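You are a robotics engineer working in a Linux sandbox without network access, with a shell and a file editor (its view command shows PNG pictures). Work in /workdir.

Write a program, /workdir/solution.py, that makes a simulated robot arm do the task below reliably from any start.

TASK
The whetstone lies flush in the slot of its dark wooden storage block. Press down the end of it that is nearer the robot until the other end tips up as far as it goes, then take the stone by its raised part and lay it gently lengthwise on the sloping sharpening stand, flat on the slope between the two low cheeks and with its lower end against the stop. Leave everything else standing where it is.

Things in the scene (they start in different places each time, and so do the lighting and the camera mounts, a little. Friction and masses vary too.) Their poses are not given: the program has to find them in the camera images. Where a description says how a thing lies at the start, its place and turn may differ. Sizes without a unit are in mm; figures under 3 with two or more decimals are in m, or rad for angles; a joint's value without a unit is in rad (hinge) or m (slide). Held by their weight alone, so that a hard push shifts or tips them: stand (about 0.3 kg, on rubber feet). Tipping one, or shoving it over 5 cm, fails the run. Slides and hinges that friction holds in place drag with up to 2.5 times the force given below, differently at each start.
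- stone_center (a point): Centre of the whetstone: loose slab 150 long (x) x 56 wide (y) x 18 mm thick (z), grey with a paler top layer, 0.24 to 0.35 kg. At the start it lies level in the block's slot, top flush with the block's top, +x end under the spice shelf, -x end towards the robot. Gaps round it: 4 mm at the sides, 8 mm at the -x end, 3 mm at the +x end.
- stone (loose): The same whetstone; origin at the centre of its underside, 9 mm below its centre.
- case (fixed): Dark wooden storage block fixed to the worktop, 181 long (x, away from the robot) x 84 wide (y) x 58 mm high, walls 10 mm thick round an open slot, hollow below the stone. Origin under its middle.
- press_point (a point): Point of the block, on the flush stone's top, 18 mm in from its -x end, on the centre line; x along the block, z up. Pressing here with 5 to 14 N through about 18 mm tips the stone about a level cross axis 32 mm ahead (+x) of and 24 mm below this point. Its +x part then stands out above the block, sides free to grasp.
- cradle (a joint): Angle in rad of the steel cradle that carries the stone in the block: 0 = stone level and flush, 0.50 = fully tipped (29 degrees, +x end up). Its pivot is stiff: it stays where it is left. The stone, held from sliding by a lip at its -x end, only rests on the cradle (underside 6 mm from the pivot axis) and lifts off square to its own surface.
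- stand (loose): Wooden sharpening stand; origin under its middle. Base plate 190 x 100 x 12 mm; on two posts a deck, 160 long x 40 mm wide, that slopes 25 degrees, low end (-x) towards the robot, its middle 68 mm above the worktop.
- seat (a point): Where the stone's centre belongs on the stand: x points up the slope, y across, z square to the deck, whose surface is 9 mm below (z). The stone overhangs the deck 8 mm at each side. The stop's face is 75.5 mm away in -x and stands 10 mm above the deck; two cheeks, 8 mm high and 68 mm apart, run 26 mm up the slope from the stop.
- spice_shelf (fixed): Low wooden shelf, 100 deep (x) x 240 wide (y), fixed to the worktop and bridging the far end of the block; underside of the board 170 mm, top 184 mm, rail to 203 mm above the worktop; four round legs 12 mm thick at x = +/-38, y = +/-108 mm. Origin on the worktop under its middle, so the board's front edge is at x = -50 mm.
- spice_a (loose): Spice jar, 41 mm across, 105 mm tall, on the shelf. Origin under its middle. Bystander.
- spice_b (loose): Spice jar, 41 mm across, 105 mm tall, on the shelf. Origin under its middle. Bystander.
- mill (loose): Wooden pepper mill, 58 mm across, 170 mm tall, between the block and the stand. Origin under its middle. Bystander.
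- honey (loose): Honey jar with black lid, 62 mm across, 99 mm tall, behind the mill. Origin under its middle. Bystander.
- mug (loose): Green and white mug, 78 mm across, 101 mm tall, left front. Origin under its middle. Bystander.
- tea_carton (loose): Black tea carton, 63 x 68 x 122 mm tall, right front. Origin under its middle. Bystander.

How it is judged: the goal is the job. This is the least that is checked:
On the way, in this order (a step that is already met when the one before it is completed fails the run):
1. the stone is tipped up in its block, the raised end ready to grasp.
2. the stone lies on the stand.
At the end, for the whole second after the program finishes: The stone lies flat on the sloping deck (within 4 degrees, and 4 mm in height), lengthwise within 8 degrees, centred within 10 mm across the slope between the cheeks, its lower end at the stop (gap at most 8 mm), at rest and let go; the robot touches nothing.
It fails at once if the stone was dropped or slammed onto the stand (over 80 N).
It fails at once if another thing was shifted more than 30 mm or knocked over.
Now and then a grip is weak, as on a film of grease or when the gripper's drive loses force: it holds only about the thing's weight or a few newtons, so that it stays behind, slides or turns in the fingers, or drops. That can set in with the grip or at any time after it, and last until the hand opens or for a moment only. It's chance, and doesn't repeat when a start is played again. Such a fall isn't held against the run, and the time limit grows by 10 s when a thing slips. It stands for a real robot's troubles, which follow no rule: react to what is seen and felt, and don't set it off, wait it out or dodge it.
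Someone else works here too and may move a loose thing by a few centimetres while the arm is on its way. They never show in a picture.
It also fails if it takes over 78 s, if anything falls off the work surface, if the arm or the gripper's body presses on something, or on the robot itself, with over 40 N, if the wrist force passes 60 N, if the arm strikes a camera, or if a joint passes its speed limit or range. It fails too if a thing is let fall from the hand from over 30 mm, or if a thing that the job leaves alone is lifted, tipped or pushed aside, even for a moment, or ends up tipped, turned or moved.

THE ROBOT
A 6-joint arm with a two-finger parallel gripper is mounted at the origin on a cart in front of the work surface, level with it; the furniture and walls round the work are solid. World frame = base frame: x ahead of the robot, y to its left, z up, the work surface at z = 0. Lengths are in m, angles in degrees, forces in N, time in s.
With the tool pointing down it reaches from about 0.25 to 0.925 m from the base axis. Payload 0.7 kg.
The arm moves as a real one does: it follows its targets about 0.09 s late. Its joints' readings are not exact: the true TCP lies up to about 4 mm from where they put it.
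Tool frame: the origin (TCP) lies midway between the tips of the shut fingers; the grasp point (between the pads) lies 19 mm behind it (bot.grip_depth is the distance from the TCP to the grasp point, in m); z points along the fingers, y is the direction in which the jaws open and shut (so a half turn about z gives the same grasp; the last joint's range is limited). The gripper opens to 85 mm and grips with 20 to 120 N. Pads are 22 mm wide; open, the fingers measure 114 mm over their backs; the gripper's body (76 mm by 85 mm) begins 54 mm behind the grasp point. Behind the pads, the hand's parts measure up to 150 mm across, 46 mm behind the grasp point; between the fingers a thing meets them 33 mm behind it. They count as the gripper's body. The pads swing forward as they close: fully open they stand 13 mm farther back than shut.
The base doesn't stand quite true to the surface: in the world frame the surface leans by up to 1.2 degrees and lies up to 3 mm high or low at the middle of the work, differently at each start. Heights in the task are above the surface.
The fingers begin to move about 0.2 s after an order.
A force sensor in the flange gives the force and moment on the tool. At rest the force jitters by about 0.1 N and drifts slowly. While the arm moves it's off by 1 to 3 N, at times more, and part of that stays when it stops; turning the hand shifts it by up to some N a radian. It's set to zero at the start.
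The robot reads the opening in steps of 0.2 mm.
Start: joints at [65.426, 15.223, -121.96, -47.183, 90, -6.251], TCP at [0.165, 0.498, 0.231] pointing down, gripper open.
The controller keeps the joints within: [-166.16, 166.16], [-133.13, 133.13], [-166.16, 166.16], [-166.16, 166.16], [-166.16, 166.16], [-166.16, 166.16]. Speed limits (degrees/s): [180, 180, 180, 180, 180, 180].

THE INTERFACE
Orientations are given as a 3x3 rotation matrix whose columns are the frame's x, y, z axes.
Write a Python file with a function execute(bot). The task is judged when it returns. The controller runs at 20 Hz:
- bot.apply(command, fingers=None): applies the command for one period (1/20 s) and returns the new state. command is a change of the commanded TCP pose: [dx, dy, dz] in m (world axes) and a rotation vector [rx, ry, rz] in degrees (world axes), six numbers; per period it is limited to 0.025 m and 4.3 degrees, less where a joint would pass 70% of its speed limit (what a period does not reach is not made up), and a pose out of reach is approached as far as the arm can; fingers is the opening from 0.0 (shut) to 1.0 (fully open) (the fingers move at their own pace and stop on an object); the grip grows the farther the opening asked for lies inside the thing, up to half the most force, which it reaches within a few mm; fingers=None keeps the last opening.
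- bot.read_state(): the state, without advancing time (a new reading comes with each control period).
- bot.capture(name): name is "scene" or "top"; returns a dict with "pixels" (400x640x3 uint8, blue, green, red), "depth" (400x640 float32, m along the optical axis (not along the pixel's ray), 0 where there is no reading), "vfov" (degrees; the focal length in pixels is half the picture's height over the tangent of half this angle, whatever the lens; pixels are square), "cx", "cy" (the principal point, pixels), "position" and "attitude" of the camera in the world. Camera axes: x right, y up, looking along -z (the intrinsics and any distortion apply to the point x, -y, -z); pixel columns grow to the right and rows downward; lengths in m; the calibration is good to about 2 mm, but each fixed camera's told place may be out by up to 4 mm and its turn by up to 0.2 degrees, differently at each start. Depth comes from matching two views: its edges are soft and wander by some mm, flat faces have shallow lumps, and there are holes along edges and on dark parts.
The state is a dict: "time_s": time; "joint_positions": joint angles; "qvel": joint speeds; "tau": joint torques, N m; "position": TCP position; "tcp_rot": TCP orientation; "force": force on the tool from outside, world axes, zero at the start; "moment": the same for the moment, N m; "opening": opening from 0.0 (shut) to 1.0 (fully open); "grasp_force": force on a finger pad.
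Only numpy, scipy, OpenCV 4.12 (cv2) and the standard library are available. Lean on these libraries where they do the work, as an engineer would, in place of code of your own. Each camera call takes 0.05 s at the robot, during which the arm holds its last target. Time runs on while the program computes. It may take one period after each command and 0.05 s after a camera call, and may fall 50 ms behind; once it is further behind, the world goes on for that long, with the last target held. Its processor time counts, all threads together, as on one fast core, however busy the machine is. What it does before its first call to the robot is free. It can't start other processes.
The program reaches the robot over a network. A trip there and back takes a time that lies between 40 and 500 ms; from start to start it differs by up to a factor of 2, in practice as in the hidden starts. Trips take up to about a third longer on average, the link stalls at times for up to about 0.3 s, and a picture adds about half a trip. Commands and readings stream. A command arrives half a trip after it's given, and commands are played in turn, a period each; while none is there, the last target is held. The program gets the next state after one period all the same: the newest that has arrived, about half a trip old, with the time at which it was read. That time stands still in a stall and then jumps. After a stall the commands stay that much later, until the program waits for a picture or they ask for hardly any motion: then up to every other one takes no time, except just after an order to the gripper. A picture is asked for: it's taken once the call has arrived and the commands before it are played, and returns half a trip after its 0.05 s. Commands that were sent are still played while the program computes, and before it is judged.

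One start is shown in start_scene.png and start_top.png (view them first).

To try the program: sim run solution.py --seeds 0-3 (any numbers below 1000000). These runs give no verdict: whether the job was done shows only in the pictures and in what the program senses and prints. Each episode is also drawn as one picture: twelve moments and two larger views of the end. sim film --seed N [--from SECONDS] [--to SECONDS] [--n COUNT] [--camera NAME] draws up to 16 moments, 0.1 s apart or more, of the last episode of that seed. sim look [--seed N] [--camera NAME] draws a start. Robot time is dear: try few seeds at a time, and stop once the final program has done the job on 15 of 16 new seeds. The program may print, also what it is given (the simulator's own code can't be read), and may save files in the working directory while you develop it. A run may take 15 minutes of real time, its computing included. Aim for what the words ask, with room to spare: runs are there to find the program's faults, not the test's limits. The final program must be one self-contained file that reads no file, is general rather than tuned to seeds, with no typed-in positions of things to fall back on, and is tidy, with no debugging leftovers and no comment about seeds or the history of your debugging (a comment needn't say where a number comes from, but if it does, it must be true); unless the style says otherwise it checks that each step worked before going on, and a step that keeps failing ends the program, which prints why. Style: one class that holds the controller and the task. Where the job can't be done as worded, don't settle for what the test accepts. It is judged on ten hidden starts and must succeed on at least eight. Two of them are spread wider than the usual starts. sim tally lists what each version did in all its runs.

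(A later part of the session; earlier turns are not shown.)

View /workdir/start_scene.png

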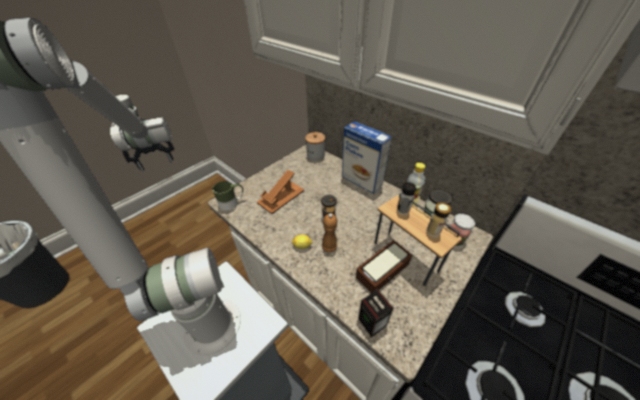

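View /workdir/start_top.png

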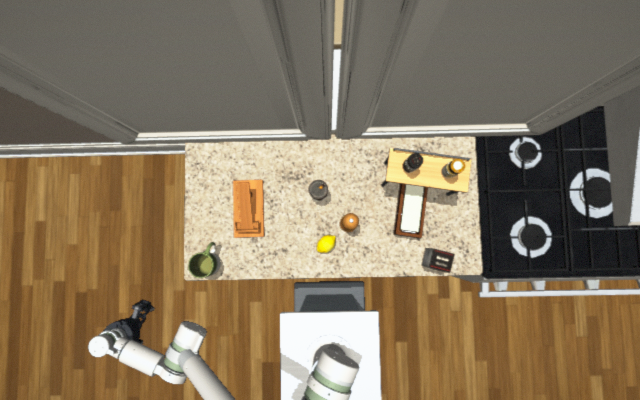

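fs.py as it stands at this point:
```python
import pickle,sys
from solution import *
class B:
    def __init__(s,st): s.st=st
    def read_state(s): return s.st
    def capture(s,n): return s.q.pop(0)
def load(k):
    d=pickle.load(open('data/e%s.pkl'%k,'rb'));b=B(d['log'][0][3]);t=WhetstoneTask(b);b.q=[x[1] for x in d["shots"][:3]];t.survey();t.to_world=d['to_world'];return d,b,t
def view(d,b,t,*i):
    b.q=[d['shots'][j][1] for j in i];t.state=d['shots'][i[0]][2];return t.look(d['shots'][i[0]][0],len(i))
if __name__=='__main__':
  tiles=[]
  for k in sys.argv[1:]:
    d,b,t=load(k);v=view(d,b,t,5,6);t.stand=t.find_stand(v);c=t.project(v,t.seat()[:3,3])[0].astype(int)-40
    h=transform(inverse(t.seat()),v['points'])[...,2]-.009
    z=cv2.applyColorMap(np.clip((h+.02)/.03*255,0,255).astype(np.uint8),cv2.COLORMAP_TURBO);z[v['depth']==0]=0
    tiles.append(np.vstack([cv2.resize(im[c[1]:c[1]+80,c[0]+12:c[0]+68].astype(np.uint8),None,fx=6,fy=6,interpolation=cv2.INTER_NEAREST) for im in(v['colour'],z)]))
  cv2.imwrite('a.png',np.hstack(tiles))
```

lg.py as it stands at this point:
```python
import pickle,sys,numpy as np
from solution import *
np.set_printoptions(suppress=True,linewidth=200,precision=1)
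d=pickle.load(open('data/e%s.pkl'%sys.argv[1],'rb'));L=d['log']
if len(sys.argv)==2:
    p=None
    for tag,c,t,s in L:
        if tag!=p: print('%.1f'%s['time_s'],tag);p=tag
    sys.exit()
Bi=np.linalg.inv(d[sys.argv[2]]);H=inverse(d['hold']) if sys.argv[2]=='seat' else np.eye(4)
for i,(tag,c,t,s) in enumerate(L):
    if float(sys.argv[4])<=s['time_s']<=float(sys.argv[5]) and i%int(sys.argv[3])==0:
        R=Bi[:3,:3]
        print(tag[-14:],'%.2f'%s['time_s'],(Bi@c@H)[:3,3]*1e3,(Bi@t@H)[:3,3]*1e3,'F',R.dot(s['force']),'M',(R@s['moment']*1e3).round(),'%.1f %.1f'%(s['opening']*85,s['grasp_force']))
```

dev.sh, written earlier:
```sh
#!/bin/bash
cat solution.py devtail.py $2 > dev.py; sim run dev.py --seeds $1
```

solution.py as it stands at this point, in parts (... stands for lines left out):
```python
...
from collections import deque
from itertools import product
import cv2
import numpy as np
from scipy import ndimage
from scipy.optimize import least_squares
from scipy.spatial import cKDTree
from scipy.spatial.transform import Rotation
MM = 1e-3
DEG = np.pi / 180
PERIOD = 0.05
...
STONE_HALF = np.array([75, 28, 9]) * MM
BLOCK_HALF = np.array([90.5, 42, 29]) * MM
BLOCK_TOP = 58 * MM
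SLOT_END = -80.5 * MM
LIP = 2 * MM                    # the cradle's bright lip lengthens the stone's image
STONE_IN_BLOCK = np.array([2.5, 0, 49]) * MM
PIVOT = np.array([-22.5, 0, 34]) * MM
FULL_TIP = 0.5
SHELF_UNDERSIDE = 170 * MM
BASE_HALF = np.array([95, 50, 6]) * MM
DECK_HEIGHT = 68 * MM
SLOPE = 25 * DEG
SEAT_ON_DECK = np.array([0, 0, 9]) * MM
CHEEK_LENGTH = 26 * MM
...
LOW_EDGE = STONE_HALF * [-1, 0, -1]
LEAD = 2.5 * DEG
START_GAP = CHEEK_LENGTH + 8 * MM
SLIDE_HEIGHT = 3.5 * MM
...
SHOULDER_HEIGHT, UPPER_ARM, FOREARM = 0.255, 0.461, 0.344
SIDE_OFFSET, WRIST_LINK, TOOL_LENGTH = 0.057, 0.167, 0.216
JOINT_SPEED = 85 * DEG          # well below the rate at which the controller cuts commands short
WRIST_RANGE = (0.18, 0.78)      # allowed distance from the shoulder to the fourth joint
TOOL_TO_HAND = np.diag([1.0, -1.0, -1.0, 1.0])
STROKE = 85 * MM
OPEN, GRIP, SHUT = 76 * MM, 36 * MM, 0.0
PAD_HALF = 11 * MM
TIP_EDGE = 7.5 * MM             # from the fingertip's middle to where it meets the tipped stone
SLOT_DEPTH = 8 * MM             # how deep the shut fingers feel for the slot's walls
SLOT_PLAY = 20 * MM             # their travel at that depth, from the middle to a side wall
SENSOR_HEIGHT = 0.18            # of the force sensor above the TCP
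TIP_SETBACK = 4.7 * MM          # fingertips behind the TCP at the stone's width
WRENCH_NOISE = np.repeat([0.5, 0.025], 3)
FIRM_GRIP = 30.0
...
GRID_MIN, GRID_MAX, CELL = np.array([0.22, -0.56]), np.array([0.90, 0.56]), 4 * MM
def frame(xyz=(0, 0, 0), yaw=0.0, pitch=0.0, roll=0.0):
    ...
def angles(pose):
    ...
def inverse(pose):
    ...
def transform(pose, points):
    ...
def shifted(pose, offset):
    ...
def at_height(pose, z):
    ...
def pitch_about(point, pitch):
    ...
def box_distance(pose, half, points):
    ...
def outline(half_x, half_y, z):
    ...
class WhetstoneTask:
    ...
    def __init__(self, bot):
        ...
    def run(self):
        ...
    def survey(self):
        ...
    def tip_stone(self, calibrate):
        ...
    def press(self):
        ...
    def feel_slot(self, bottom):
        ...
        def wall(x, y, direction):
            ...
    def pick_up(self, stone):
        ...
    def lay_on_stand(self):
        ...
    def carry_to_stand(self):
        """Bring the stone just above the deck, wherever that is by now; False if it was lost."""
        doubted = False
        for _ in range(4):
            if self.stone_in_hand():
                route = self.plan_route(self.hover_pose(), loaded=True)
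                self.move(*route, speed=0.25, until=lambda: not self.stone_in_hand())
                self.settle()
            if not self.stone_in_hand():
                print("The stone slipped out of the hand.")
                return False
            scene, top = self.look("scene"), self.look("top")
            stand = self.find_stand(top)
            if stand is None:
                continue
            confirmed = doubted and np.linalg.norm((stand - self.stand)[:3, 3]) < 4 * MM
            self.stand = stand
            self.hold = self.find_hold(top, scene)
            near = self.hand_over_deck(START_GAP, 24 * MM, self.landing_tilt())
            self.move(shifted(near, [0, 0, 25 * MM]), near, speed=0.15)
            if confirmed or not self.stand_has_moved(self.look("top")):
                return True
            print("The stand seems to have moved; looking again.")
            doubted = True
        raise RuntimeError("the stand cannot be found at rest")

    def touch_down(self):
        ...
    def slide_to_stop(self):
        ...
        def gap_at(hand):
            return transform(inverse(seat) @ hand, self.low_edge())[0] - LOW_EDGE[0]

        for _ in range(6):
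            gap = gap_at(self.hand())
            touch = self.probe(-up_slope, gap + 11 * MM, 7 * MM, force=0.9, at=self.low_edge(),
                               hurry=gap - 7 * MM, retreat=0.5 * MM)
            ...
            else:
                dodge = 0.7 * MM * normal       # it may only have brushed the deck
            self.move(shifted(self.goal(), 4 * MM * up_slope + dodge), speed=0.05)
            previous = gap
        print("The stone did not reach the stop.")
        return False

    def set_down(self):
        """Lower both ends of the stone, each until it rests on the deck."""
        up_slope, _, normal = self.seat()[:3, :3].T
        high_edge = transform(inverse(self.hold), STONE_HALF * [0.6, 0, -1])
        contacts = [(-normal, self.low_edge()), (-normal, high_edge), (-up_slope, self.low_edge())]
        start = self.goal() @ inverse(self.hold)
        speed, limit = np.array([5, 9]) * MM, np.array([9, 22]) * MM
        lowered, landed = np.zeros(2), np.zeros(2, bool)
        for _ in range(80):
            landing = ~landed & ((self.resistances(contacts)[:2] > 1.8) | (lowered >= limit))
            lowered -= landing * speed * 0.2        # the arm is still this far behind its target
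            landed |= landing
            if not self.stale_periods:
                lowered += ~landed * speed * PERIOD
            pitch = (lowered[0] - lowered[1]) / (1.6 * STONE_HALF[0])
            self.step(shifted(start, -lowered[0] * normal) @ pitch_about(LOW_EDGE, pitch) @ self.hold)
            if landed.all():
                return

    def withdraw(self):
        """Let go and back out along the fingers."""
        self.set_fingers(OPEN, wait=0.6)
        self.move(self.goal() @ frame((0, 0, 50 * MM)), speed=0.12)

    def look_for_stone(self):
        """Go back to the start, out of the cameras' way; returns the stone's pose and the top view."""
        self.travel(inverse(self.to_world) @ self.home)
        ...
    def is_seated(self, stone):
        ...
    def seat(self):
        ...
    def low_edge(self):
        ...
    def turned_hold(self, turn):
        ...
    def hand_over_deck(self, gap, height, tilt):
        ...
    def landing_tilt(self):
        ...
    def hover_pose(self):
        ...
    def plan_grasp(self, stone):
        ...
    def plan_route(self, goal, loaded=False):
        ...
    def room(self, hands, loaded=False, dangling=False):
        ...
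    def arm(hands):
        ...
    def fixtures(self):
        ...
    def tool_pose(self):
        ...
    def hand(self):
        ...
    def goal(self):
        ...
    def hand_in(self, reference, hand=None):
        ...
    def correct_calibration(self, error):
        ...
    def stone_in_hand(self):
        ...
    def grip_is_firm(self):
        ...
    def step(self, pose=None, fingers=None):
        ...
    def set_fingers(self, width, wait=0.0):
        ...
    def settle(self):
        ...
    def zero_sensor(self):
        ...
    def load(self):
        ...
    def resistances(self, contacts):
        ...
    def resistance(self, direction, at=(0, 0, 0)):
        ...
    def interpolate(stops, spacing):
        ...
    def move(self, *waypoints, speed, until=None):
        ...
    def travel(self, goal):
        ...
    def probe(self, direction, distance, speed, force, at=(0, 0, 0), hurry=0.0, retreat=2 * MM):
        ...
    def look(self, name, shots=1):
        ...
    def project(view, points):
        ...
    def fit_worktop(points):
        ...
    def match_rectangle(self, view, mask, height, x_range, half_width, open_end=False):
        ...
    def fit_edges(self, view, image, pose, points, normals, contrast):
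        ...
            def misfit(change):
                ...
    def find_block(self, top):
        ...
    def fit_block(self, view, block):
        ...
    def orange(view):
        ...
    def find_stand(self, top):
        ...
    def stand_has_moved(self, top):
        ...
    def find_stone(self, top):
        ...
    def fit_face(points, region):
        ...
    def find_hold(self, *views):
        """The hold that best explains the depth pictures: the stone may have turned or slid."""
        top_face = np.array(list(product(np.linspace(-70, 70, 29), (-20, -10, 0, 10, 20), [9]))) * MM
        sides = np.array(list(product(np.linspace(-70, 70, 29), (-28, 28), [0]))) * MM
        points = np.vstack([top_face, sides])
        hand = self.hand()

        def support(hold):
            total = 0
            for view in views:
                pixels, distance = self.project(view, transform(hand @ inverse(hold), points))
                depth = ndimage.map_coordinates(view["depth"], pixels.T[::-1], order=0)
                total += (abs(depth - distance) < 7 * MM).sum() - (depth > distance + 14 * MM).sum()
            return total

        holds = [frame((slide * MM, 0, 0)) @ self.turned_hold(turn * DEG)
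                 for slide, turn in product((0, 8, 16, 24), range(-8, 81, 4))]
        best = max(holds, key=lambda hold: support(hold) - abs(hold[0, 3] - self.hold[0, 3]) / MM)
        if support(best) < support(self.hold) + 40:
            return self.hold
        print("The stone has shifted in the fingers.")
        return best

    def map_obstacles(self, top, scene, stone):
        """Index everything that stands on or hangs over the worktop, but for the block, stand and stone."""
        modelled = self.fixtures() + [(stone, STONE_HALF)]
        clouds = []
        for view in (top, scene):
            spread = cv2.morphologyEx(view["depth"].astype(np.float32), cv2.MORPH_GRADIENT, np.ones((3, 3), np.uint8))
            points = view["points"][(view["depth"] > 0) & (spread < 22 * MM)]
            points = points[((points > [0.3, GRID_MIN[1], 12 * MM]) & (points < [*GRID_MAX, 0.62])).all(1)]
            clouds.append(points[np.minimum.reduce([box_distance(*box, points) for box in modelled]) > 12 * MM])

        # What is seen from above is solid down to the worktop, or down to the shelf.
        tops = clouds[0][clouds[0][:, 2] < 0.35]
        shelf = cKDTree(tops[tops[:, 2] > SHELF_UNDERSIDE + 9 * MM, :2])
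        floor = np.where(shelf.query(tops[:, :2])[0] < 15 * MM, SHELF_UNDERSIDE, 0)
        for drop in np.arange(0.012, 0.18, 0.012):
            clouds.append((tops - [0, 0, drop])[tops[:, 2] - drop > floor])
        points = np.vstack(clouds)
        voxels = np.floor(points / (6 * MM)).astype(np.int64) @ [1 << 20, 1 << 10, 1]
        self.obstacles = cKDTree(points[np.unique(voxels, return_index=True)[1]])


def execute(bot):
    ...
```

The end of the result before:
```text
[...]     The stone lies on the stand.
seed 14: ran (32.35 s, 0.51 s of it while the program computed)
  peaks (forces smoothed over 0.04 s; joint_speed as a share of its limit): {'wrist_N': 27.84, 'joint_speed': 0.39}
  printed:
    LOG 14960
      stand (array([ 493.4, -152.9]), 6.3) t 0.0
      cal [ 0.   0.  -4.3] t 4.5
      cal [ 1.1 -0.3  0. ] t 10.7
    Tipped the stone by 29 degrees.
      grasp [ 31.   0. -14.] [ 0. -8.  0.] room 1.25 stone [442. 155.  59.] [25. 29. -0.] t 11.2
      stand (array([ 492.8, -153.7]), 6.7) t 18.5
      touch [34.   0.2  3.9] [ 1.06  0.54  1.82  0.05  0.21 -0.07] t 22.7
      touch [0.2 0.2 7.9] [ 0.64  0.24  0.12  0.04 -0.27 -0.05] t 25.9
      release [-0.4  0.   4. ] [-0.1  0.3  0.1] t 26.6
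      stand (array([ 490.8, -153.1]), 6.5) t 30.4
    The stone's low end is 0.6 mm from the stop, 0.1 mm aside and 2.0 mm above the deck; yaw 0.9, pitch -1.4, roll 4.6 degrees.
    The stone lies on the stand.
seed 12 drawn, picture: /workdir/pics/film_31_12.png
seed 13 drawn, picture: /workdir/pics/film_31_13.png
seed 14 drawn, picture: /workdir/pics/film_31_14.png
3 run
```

```bash
cd /workdir; cat > t7.py <<'E'
from fs import *
np.set_printoptions(suppress=True,precision=1,linewidth=180,legacy='1.25')
for k,i,fin in((25420,7,.5),(18109,7,.6),(65131,4,-5.7),(27050,4,-3.9),(14960,4,.1),(58990,4,.6),(44747,4,1.4),(43422,4,3.1),(116,4,-.9),(35759,4,3.3),(26797,4,2.7),(17202,4,-.1)):
    d,b,t=load(k);S=d['shots'];out=[]
    for j in (i,i+1):
        if len(S)<7+(i-4)+1 and j>i: continue
        top=view(d,b,t,j);st=S[j][3]@inverse(S[3][4]);p,n=outline(*STONE_HALF);m=p[:,0]>.04
        r,sh=t.fit_edges(top,top['colour'][...,0],st,p[m],n[m],25)
        e=inverse(st)@r;out.append(((transform(e,[.06,0,0])-[.06,0,0])[:2]*1e3,round(angles(e)[0]/DEG,1),round(sh,2)))
    print(k,fin,out)
E
python3 t7.py; python3 lg.py 27050 seat 1 25.5 27.2
```

```text
25420 0.5 [(array([5.9, 1.2]), -1.0, 1.0), (array([ 6.2, -2. ]), 0.5, 1.0)]
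18109 0.6 [(array([-6.3, -1.2]), -3.0, 0.81), (array([-4.7, -0.5]), -3.1, 0.77)]
65131 -5.7 [(array([ 2.9, -2.8]), 0.1, 1.0), (array([ 0.9, -0.4]), 0.8, 0.96)]
27050 -3.9 [(array([ 0.9, -2.9]), -0.2, 0.96), (array([-0.9, -2.3]), 0.9, 0.92)]
14960 0.1 [(array([1.3, 0.2]), -1.7, 0.88), (array([0.2, 3.5]), -0.9, 0.92)]
58990 0.6 [(array([ 5.4, -0. ]), 0.5, 0.88), (array([ 4. , -2.2]), -1.4, 0.85)]
44747 1.4 [(array([4.9, 0.8]), 2.0, 0.96), (array([ 2. , -0.7]), -0.1, 0.88)]
43422 3.1 [(array([4.9, 0.7]), -1.9, 1.0), (array([ 2. , -1.1]), -1.3, 0.96)]
116 -0.9 [(array([3.5, 0.3]), -0.2, 0.88)]
35759 3.3 [(array([9.5, 1.8]), 1.4, 0.88)]
26797 2.7 [(array([4.9, 1.4]), 0.6, 1.0), (array([-0., -0.]), -0.0, 0.0)]
17202 -0.1 [(array([ 2.6, -0.8]), -2.5, 1.0)]
op/probe/probe 25.52 [2.2 0.1 6.1] [3.9 0.4 6.5] F [ 0.7  2.9 -3.2] M [  -9.  293. -109.] 54.5 65.8
op/probe/probe 25.57 [1.9 0.1 6.1] [3.6 0.4 6.5] F [ 1.6  3.3 -4.3] M [ -16.  117. -118.] 54.5 65.8
op/probe/probe 25.62 [1.5 0.1 6.1] [3.6 0.4 6.5] F [ 2.4  3.7 -3.9] M [   8.   57. -152.] 54.5 65.8
op/probe/probe 25.67 [4.1 0.1 6.1] [3.5 0.4 6.6] F [ 3.3  4.  -3.7] M [  40. -149. -190.] 54.5 65.8
stand/set_down 25.73 [4.1 0.1 5.7] [3.4 0.4 6.7] F [ 4.1  4.  -3.1] M [   9. -194. -163.] 54.5 65.8
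stand/set_down 25.77 [4.1 0.1 5.3] [3.  0.4 6.7] F [ 4.   3.6 -2.6] M [ -13. -230. -156.] 54.5 65.8
stand/set_down 25.82 [4.1 0.1 4.9] [3.  0.3 6.7] F [ 4.   3.1 -2.3] M [ -13. -124. -137.] 54.5 65.8
stand/set_down 25.88 [4.2 0.1 4.6] [2.4 0.5 6.4] F [ 5.2  3.4 -1.4] M [ -85. -332. -150.] 54.5 66.0
stand/set_down 25.92 [4.2 0.1 4.2] [1.8 0.6 5.9] F [ 3.4  4.  -2.5] M [ -36. -233. -151.] 54.5 66.1
stand/set_down 25.98 [4.2 0.1 3.8] [1.6 0.5 5.2] F [ 3.2  4.1 -2.6] M [  14. -150. -163.] 54.5 66.1
stand/set_down 26.02 [4.2 0.1 3.4] [1.7 0.3 4.7] F [ 2.1  4.3 -2.6] M [  77. -114. -210.] 54.5 66.0
stand/set_down 26.07 [4.  0.1 4.5] [1.7 0.1 4.2] F [ 2.   3.6 -2.8] M [  51.   14. -165.] 54.5 66.0
stand/set_down 26.12 [4.  0.1 4.4] [ 1.7 -0.2  3.7] F [ 0.3  3.4 -3.1] M [  25.  114. -123.] 54.5 65.9
stand/set_down 26.18 [4.  0.1 4.3] [ 1.8 -0.5  3.2] F [ 0.   3.6 -4.1] M [ -16.  258. -109.] 54.5 65.9
stand/set_down 26.23 [3.9 0.1 4.2] [ 2.6 -0.7  3.6] F [-1.   3.4 -6.2] M [  15.  377. -131.] 54.5 65.8
stand/set_down 26.27 [3.9 0.1 4.1] [ 5.7 -1.   4.9] F [ 1.3  3.  -3.3] M [ -17.  166. -122.] 54.5 65.8
stand/set_down 26.32 [3.9 0.1 4. ] [ 6.8 -0.9  5.4] F [ 0.4  3.1 -2.8] M [ -19.  250. -102.] 54.5 65.8
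stand/set_down 26.38 [3.9 0.1 3.9] [ 6.5 -0.6  5.4] F [-0.4  3.6 -3. ] M [  2. 284. -91.] 54.5 65.8
stand/set_down 26.43 [3.8 0.1 3.8] [ 6.1 -0.3  5.2] F [-0.9  4.  -2.8] M [ -10.  323. -123.] 54.5 65.8
stand/set_down 26.47 [3.8 0.1 3.7] [ 5.8 -0.1  5.1] F [ 0.2  3.8 -2.7] M [ -32.  364. -114.] 54.5 65.8
stand/set_down 26.52 [3.8 0.1 3.6] [5.5 0.2 4.9] F [ 1.1  3.8 -1.5] M [-73. 432. -65.] 54.5 65.9
stand/set_down 26.57 [3.9 0.1 4. ] [5.3 0.3 4.8] F [ 0.6  3.3 -0.8] M [-104.  477.  -39.] 54.5 66.1
aw/set_fingers 26.62 [3.9 0.1 4. ] [5.2 0.5 4.7] F [0.9 2.4 0.2] M [-141.  548.   -1.] 54.5 66.2
aw/set_fingers 26.67 [3.9 0.1 4. ] [5.  0.6 4.5] F [1.1 2.2 0.7] M [-165.  592.   21.] 54.5 66.3
aw/set_fingers 26.73 [3.9 0.1 4. ] [4.8 0.7 4.4] F [1.9 2.9 2.3] M [-125.  503.  -38.] 54.5 66.3
aw/set_fingers 26.77 [3.9 0.1 4. ] [3.7 0.9 3.8] F [1.5 3.7 2.3] M [-93. 651. -74.] 54.5 66.3
aw/set_fingers 26.82 [3.9 0.1 4. ] [3.  1.1 3.4] F [2.1 3.5 1.8] M [-113.  688.  -49.] 54.5 66.3
aw/set_fingers 26.87 [3.9 0.1 4. ] [2.7 1.1 3.2] F [2.1 3.7 2.7] M [-117.  691.  -64.] 54.5 66.4
aw/set_fingers 26.89 [3.9 0.1 4. ] [2.6 1.2 3.1] F [2.3 3.6 2.7] M [-122.  681.  -55.] 54.5 66.4
aw/set_fingers 26.89 [3.9 0.1 4. ] [2.6 1.2 3.1] F [2.3 3.6 2.7] M [-122.  681.  -55.] 54.5 66.4
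aw/set_fingers 26.89 [3.9 0.1 4. ] [2.6 1.2 3.1] F [2.3 3.6 2.7] M [-122.  681.  -55.] 54.5 66.4
aw/set_fingers 27.07 [3.9 0.1 4. ] [2.5 1.2 3.3] F [ 1.5  4.1 -0.6] M [ -21.  202. -128.] 75.6 0.0
aw/set_fingers 27.11 [3.9 0.1 4. ] [2.7 1.1 3.5] F [ 1.7  4.3 -0.1] M [  -6.  204. -123.] 75.9 0.0
aw/set_fingers 27.18 [3.9 0.1 4. ] [3.  1.  3.8] F [ 2.1  4.2 -0.1] M [  -4.  197. -117.] 76.1 0.0
```

```bash
cd /workdir; python3 - <<'E'
exec(open('ed.py').read())
span("    def set_down","    def withdraw",'''    def set_down(self):
        """Lower both ends of the stone, each until it rests on the deck."""
        up_slope, _, normal = self.seat()[:3, :3].T
        high_edge = transform(inverse(self.hold), STONE_HALF * [1, 0, -1])
        contacts = [(-normal, self.low_edge()), (-normal, high_edge), (-up_slope, self.low_edge())]
        start = self.goal() @ inverse(self.hold)
        speed, limit = np.array([4, 9]) * MM, np.array([9, 22]) * MM
        lowered, resting = np.zeros(2), np.zeros(2, bool)
        recent = deque(maxlen=4)
        for _ in range(70):
            recent.append(self.resistances(contacts)[:2])
            landing = ~resting & (recent[-1] > 1.8)
            lowered -= landing * speed * 0.12       # the arm lags behind its target
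            resting = (resting | landing) & (np.max(recent, 0) > 0.8)
            if ((resting & (np.min(recent, 0) > 0.5)) | (lowered >= limit)).all():
                return
            if not self.stale_periods:
                lowered = np.minimum(lowered + ~resting * speed * PERIOD, limit)
            pitch = (lowered[0] - lowered[1]) / (2 * STONE_HALF[0])
            self.step(shifted(start, -lowered[0] * normal) @ pitch_about(LOW_EDGE, pitch) @ self.hold)

''')
rep("gap + 11 * MM, 7 * MM, force=0.9","gap + 11 * MM, 6.5 * MM, force=0.9")
rep("hurry=gap - 7 * MM, retreat=0.5 * MM","hurry=gap - 6 * MM, retreat=0.5 * MM")
rep("            self.hold = self.find_hold(top, scene)\n","            self.hold = self.centred_hold(top, self.find_hold(top, scene))\n")
rep("        if support(best) < support(self.hold) + 40:","        if support(best) < max(support(self.hold) + 40, 2 * support(self.hold)):")
rep('''    def map_obstacles(''','''    def centred_hold(self, top, hold):
        """The hold, corrected sideways by where the stone's free end shows ahead of the hand."""
        points, normals = outline(*STONE_HALF)
        ahead = points[:, 0] > hold[0, 3] + 8 * MM
        stone = self.hand() @ inverse(hold)
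        seen, share = self.fit_edges(top, top["colour"][..., 0], stone, points[ahead], normals[ahead], 25)
        aside = transform(inverse(stone) @ seen, points[ahead].mean(0))[1]
        return shifted(hold, [0, -aside, 0]) if share > 0.7 and abs(aside) < 7 * MM else hold

    def map_obstacles(''')
save()
E
cat >> devtail.py <<'E'
def _ch(s,top,h):
    r=WhetstoneTask.centred_hold(s,top,h);print('  hold',(r[:3,3]*1e3).round(1),(angles(r)/DEG).round(1));return r
Dev.centred_hold=_ch
E
./dev.sh 16-27 | grep -v -E "drawn|printed|cal \["
```

```text
seed 16: ran (34.43 s, 0.78 s of it while the program computed)
  peaks (forces smoothed over 0.04 s; joint_speed as a share of its limit): {'wrist_N': 27.8, 'joint_speed': 0.45}; upsets: ['stand was moved 20 mm at 19.2 s']
    LOG 64992
      stand (array([ 484.7, -203.3]), 10.1) t 0.0
    Tipped the stone by 30 degrees.
      grasp [ 31.   0. -14.] [ 0. -8.  0.] room 1.25 stone [425. 214.  59.] [-11.  29.   0.] t 11.6
      stand (array([ 503.8, -207.6]), 10.5) t 19.6
      hold [ 31.3   1.1 -13.7] [ 0. -8.  0.]
      touch [34.   0.2  1.3] [ 0.58  0.92  3.11  0.12  0.25 -0.08] t 23.9
      touch [2.  0.2 5.2] [ 1.45  0.98 -1.04  0.08 -0.23 -0.05] t 26.6
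      release [ 4.9 -0.2 -0.4] [ 0.1 -0.2 -0.1] t 28.6
      stand (array([ 503. , -207.8]), 10.2) t 32.6
    The stone's low end is 2.4 mm from the stop, -2.6 mm aside and -2.0 mm above the deck; yaw 1.5, pitch 1.6, roll 0.9 degrees.
    The stone lies on the stand.
seed 17: ran (33.82 s, 0.53 s of it while the program computed)
  peaks (forces smoothed over 0.04 s; joint_speed as a share of its limit): {'wrist_N': 29.1, 'joint_speed': 0.32}
    LOG 13412
      stand (array([473. , 214.5]), 3.0) t 0.0
    Tipped the stone by 30 degrees.
      grasp [ 31.   0. -14.] [ 0. -8.  0.] room 1.25 stone [ 571. -222.   59.] [ 4. 29.  0.] t 12.7
      stand (array([472.5, 215.2]), 2.7) t 20.5
      hold [ 31.3  -2.2 -13.7] [ 0. -8.  0.]
      touch [33.9  0.3  4.7] [ 0.35 -0.99  1.68 -0.02  0.21  0.06] t 24.4
      touch [-0.4  0.3  8.6] [ 0.89  0.54 -0.97  0.01 -0.18  0.02] t 27.6
      release [1.6 0.6 1.9] [-0.   0.2  0. ] t 28.9
      stand (array([472. , 214.4]), 2.9) t 31.9
    The stone's low end is 1.8 mm from the stop, 1.7 mm aside and 0.0 mm above the deck; yaw -0.3, pitch 0.2, roll 0.8 degrees.
    The stone lies on the stand.
seed 18: ran (34.99 s, 0.76 s of it while the program computed)
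  peaks (forces smoothed over 0.04 s; joint_speed as a share of its limit): {'wrist_N': 37.71, 'joint_speed': 0.38}; upsets: ['stand was moved 35 mm at 20.0 s']
    LOG 60694
      stand (array([ 523.2, -280.4]), 2.2) t 0.0
    Tipped the stone by 32 degrees.
      grasp [ 45.   0. -14.] [ 0. -8.  0.] room 1.06 stone [562. 124.  59.] [-17.  29.   0.] t 11.1
      stand (array([ 553.5, -264. ]), 2.5) t 20.1
      hold [ 45.3   0.  -13.7] [ 0. -8.  0.]
      touch [33.9  0.2  4. ] [ 0.07  0.19  2.38  0.08  0.24 -0.06] t 24.4
      touch [1.3 0.3 8. ] [ 1.16  0.88 -0.43  0.03 -0.28 -0.07] t 27.4
      release [ 3.2 -0.1  1.5] [ 0.   0.6 -0.1] t 28.7
      stand (array([ 553.3, -264.5]), 2.2) t 32.9
    The stone's low end is 1.1 mm from the stop, 0.3 mm aside and 0.8 mm above the deck; yaw 0.1, pitch -0.1, roll 5.6 degrees.
    The stone lies on the stand.
seed 19: ran (33.77 s, 0.74 s of it while the program computed)
  peaks (forces smoothed over 0.04 s; joint_speed as a share of its limit): {'wrist_N': 28.79, 'joint_speed': 0.34}
    LOG 5169
      stand (array([ 485.9, -159. ]), 1.3) t 0.0
    Tipped the stone by 30 degrees.
      grasp [ 31.   0. -14.] [ 0. -8.  0.] room 1.25 stone [466. 312.  59.] [-14.  29.   0.] t 11.1
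      stand (array([ 485.7, -159.5]), 1.5) t 19.1
      hold [ 31.3   2.1 -13.7] [ 0. -8.  0.]
      touch [33.9  0.3  3.8] [ 0.35  0.36  2.75  0.08  0.25 -0.04] t 23.1
      touch [1.9 0.3 7.8] [ 1.65  0.51  0.55  0.04 -0.2  -0.01] t 26.2
      release [5.8 0.7 1.6] [ 0.2  0.6 -0.1] t 28.0
      stand (array([ 484.4, -159.3]), 1.1) t 31.9
    The stone's low end is 1.1 mm from the stop, 1.4 mm aside and -2.6 mm above the deck; yaw 0.1, pitch 1.8, roll 1.5 degrees.
    The stone lies on the stand.
seed 20: ran (38.61 s, 0.88 s of it while the program computed)
  peaks (forces smoothed over 0.04 s; joint_speed as a share of its limit): {'wrist_N': 36.65, 'joint_speed': 0.43}; upsets: ['stand was moved 26 mm at 18.6 s']
    LOG 51289
      stand (array([ 478.4, -310.1]), 14.1) t 0.0
    Tipped the stone by 30 degrees.
      grasp [ 31.   0. -14.] [ 0. -8.  0.] room 1.25 stone [450. 232.  59.] [18. 29.  0.] t 11.0
      stand (array([ 457.2, -294.9]), 14.3) t 19.2
      hold [ 31.3   0.  -13.7] [ 0. -8.  0.]
    The stand seems to have moved; looking again.
      stand (array([ 456.7, -294.8]), 14.1) t 21.7
      hold [ 31.3   0.  -13.7] [ 0. -8.  0.]
      touch [33.9  0.2  1.4] [ 0.69  0.16  2.97  0.1   0.16 -0.07] t 26.0
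      touch [34.4  0.1  1.3] [-1.1  -1.02 -3.19 -0.21 -0.25  0.15] t 26.3
      touch [1.2 0.2 6. ] [ 0.59  0.71  0.99  0.04 -0.19 -0.06] t 30.1
      release [ 2.9 -0.4 -1.2] [ 0.   0.1 -0.2] t 31.8
      stand None t 35.8
      stand None t 35.8
      stand None t 35.8
    Stopped: the stand, or the stone lying on a broad face, cannot be seen
seed 21: ran (34.39 s, 0.68 s of it while the program computed)
  peaks (forces smoothed over 0.04 s; joint_speed as a share of its limit): {'wrist_N': 23.07, 'joint_speed': 0.43}
    LOG 18796
      stand (array([437.5, 276.3]), -11.2) t 0.0
    Tipped the stone by 30 degrees.
      grasp [ 31.   0. -14.] [ 0. -8.  0.] room 1.25 stone [ 453. -219.   59.] [ 3. 29. -0.] t 12.5
      stand (array([437.3, 276.7]), -11.4) t 20.4
      hold [ 31.3  -1.  -13.7] [ 0. -8.  0.]
      touch [33.9  0.3  2.3] [ 0.38 -0.36  3.39 -0.13  0.29  0.08] t 24.6
      touch [-1.6  0.3  6.3] [ 0.93 -0.43 -0.04 -0.01 -0.18  0.07] t 28.0
      release [0.1 0.6 0.9] [-0.  -0.3  0.1] t 29.4
      stand (array([435.5, 277.2]), -11.0) t 32.5
    The stone's low end is 1.0 mm from the stop, -0.6 mm aside and 2.3 mm above the deck; yaw 0.4, pitch -1.9, roll -0.4 degrees.
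    The stone lies on the stand.
seed 22: ran (33.62 s, 0.8 s of it while the program computed)
  peaks (forces smoothed over 0.04 s; joint_speed as a share of its limit): {'wrist_N': 28.32, 'joint_speed': 0.36}
    LOG 43084
      stand (array([ 444.8, -193.1]), 9.6) t 0.0
    Tipped the stone by 30 degrees.
      grasp [ 31.   0. -14.] [ 0. -8.  0.] room 1.25 stone [459. 189.  59.] [-22.  29.  -0.] t 11.8
      stand (array([ 444.6, -193.7]), 10.0) t 19.8
      hold [ 31.3   1.4 -13.7] [ 0. -8.  0.]
      touch [34.   0.2  3.1] [ 0.88  0.07  2.62  0.06  0.22 -0.1 ] t 23.9
      touch [2.8 0.3 7. ] [ 1.57 -0.43 -0.97 -0.01 -0.29 -0.03] t 26.5
      release [4.3 0.2 1.4] [ 0.   0.2 -0.1] t 27.7
      stand (array([ 443.6, -193.5]), 9.6) t 31.6
    The stone's low end is 1.4 mm from the stop, -1.1 mm aside and -3.1 mm above the deck; yaw 1.4, pitch 1.8, roll 5.4 degrees.
    The stone lies on the stand.
seed 23: ran (34.18 s, 0.68 s of it while the program computed)
  peaks (forces smoothed over 0.04 s; joint_speed as a share of its limit): {'wrist_N': 32.51, 'joint_speed': 0.41}; upsets: ['stand was moved 27 mm at 20.0 s']
    LOG 40213
      stand (array([491.4, 259.4]), -8.2) t 0.0
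    Tipped the stone by 30 degrees.
      grasp [ 31.   0. -14.] [ 0. -8.  0.] room 1.25 stone [ 475. -233.   59.] [-26.  29.  -0.] t 12.5
      stand (array([511.9, 276.6]), -8.4) t 20.5
      hold [ 31.3   0.  -13.7] [ 0. -8.  0.]
      touch [33.9  0.3  5.8] [ 1.1  -0.27  1.73 -0.08  0.21  0.03] t 24.3
      touch [-3.6  0.3  9.8] [ 1.2  -0.07 -0.77 -0.04 -0.25  0.05] t 28.0
      release [-2.4  0.6  3. ] [0.  0.5 0. ] t 29.3
      stand (array([512.2, 277. ]), -8.2) t 32.4
    The stone's low end is 1.7 mm from the stop, -0.8 mm aside and 3.5 mm above the deck; yaw 0.1, pitch -1.1, roll -2.9 degrees.
    The stone lies on the stand.
seed 24: ran (23.1 s, 0.65 s of it while the program computed)
  peaks (forces smoothed over 0.04 s; joint_speed as a share of its limit): {'wrist_N': 19.74, 'joint_speed': 0.42}; upsets: ['stand was moved 35 mm at 18.6 s']
    LOG 26050
      stand (array([ 490.8, -297. ]), -11.7) t 0.0
    Tipped the stone by 29 degrees.
      grasp [ 31.   0. -14.] [ 0. -8.  0.] room 1.25 stone [455. 261.  59.] [24. 29.  0.] t 10.9
      stand None t 19.0
      stand None t 19.8
      stand None t 20.6
      stand None t 21.4
    Stopped: the stand cannot be found at rest
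seed 25: ran (30.93 s, 0.38 s of it while the program computed)
  peaks (forces smoothed over 0.04 s; joint_speed as a share of its limit): {'wrist_N': 21.62, 'joint_speed': 0.46}
    LOG 22332
      stand (array([427. , 176.1]), 8.2) t 0.0
    Tipped the stone by 30 degrees.
      grasp [ 31.   0. -14.] [ 0. -8.  0.] room 1.25 stone [ 444. -189.   59.] [-5. 29.  0.] t 11.1
      stand (array([426.8, 176.4]), 8.0) t 17.9
      hold [ 31.3  -1.2 -13.7] [ 0. -8.  0.]
      touch [34.   0.3  4.9] [ 0.71 -0.54  1.86  0.01  0.26  0.03] t 21.6
      touch [-0.9  0.3  8.9] [ 2.57  0.72 -0.47 -0.02 -0.3   0.04] t 24.9
      release [1.3 0.5 3.1] [ 0.  -0.3  0. ] t 26.3
      stand (array([425. , 175.8]), 8.3) t 29.1
    The stone's low end is 2.5 mm from the stop, -0.2 mm aside and 1.7 mm above the deck; yaw 0.2, pitch -0.5, roll -0.3 degrees.
    The stone lies on the stand.
seed 26: ran (34.28 s, 0.47 s of it while the program computed)
  peaks (forces smoothed over 0.04 s; joint_speed as a share of its limit): {'wrist_N': 26.31, 'joint_speed': 0.33}
    LOG 52636
      stand (array([485.7, 141.2]), -9.6) t 0.0
    Tipped the stone by 30 degrees.
      grasp [ 31.   0. -14.] [ 0. -8.  0.] room 1.25 stone [ 549. -227.   59.] [ 6. 29.  0.] t 12.7
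      stand (array([485.5, 141.7]), -9.8) t 20.4
    The stone has shifted in the fingers.
      hold [ 28.5   0.  -13.4] [  0. -20.   0.]
      touch [33.4  0.3  1.4] [-1.46 -0.3   4.91 -0.07  0.42  0.02] t 24.9
      touch [-1.9  0.3  5.4] [ 2.12 -0.21 -0.21 -0.03 -0.19  0.05] t 28.5
      release [-4.   1.4  3.5] [ 0.2  3.  -0.1] t 29.1
      stand (array([483.7, 142.1]), -9.9) t 32.2
    The stone's low end is 0.9 mm from the stop, 4.7 mm aside and -1.3 mm above the deck; yaw -0.3, pitch 0.7, roll 1.0 degrees.
    The stone lies on the stand.
seed 27: ran (61.77 s, 0.51 s of it while the program computed)
  peaks (forces smoothed over 0.04 s; joint_speed as a share of its limit): {'wrist_N': 33.32, 'joint_speed': 0.35}; upsets: ['stand was moved 32 mm at 19.8 s']
    LOG 49963
      stand (array([ 485.3, -329.7]), -8.5) t 0.0
    Tipped the stone by 30 degrees.
      grasp [ 31.   0. -14.] [ 0. -8.  0.] room 1.25 stone [573. 166.  59.] [-15.  29.  -0.] t 12.2
      stand (array([ 458.5, -312.4]), -8.2) t 20.3
    The stone has shifted in the fingers.
      hold [ 29.4  -1.8 -13.5] [  0. -16.   0.]
      touch [33.8  0.3 -0.8] [-0.74  0.64  4.33  0.12  0.3  -0.02] t 24.5
      probe none
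    The stone did not reach the stop.
      stand (array([ 459.7, -312.5]), -8.1) t 31.6
      hold [ 29.4  -1.8 -13.5] [  0. -16.   0.]
      touch [33.8  0.3 -0.8] [ 0.02  0.85  3.34  0.12  0.21 -0.01] t 36.2
      probe none
    The stone did not reach the stop.
      stand (array([ 460.4, -312.7]), -8.1) t 43.5
      hold [ 29.4  -1.4 -13.5] [  0. -16.   0.]
      touch [34.   0.2 -1. ] [-0.79  1.69  4.85  0.27  0.35 -0.04] t 48.0
      probe none
    The stone did not reach the stop.
      release [14.6  0.8 -2.3] [ 0.2  4.7 -0.1] t 55.8
      stand (array([ 462., -313.]), -8.5) t 59.9
    The stone's low end is 1.5 mm from the stop, -0.5 mm aside and -1.5 mm above the deck; yaw 0.4, pitch 1.0, roll 0.5 degrees.
    The stone lies on the stand.
12 run
```

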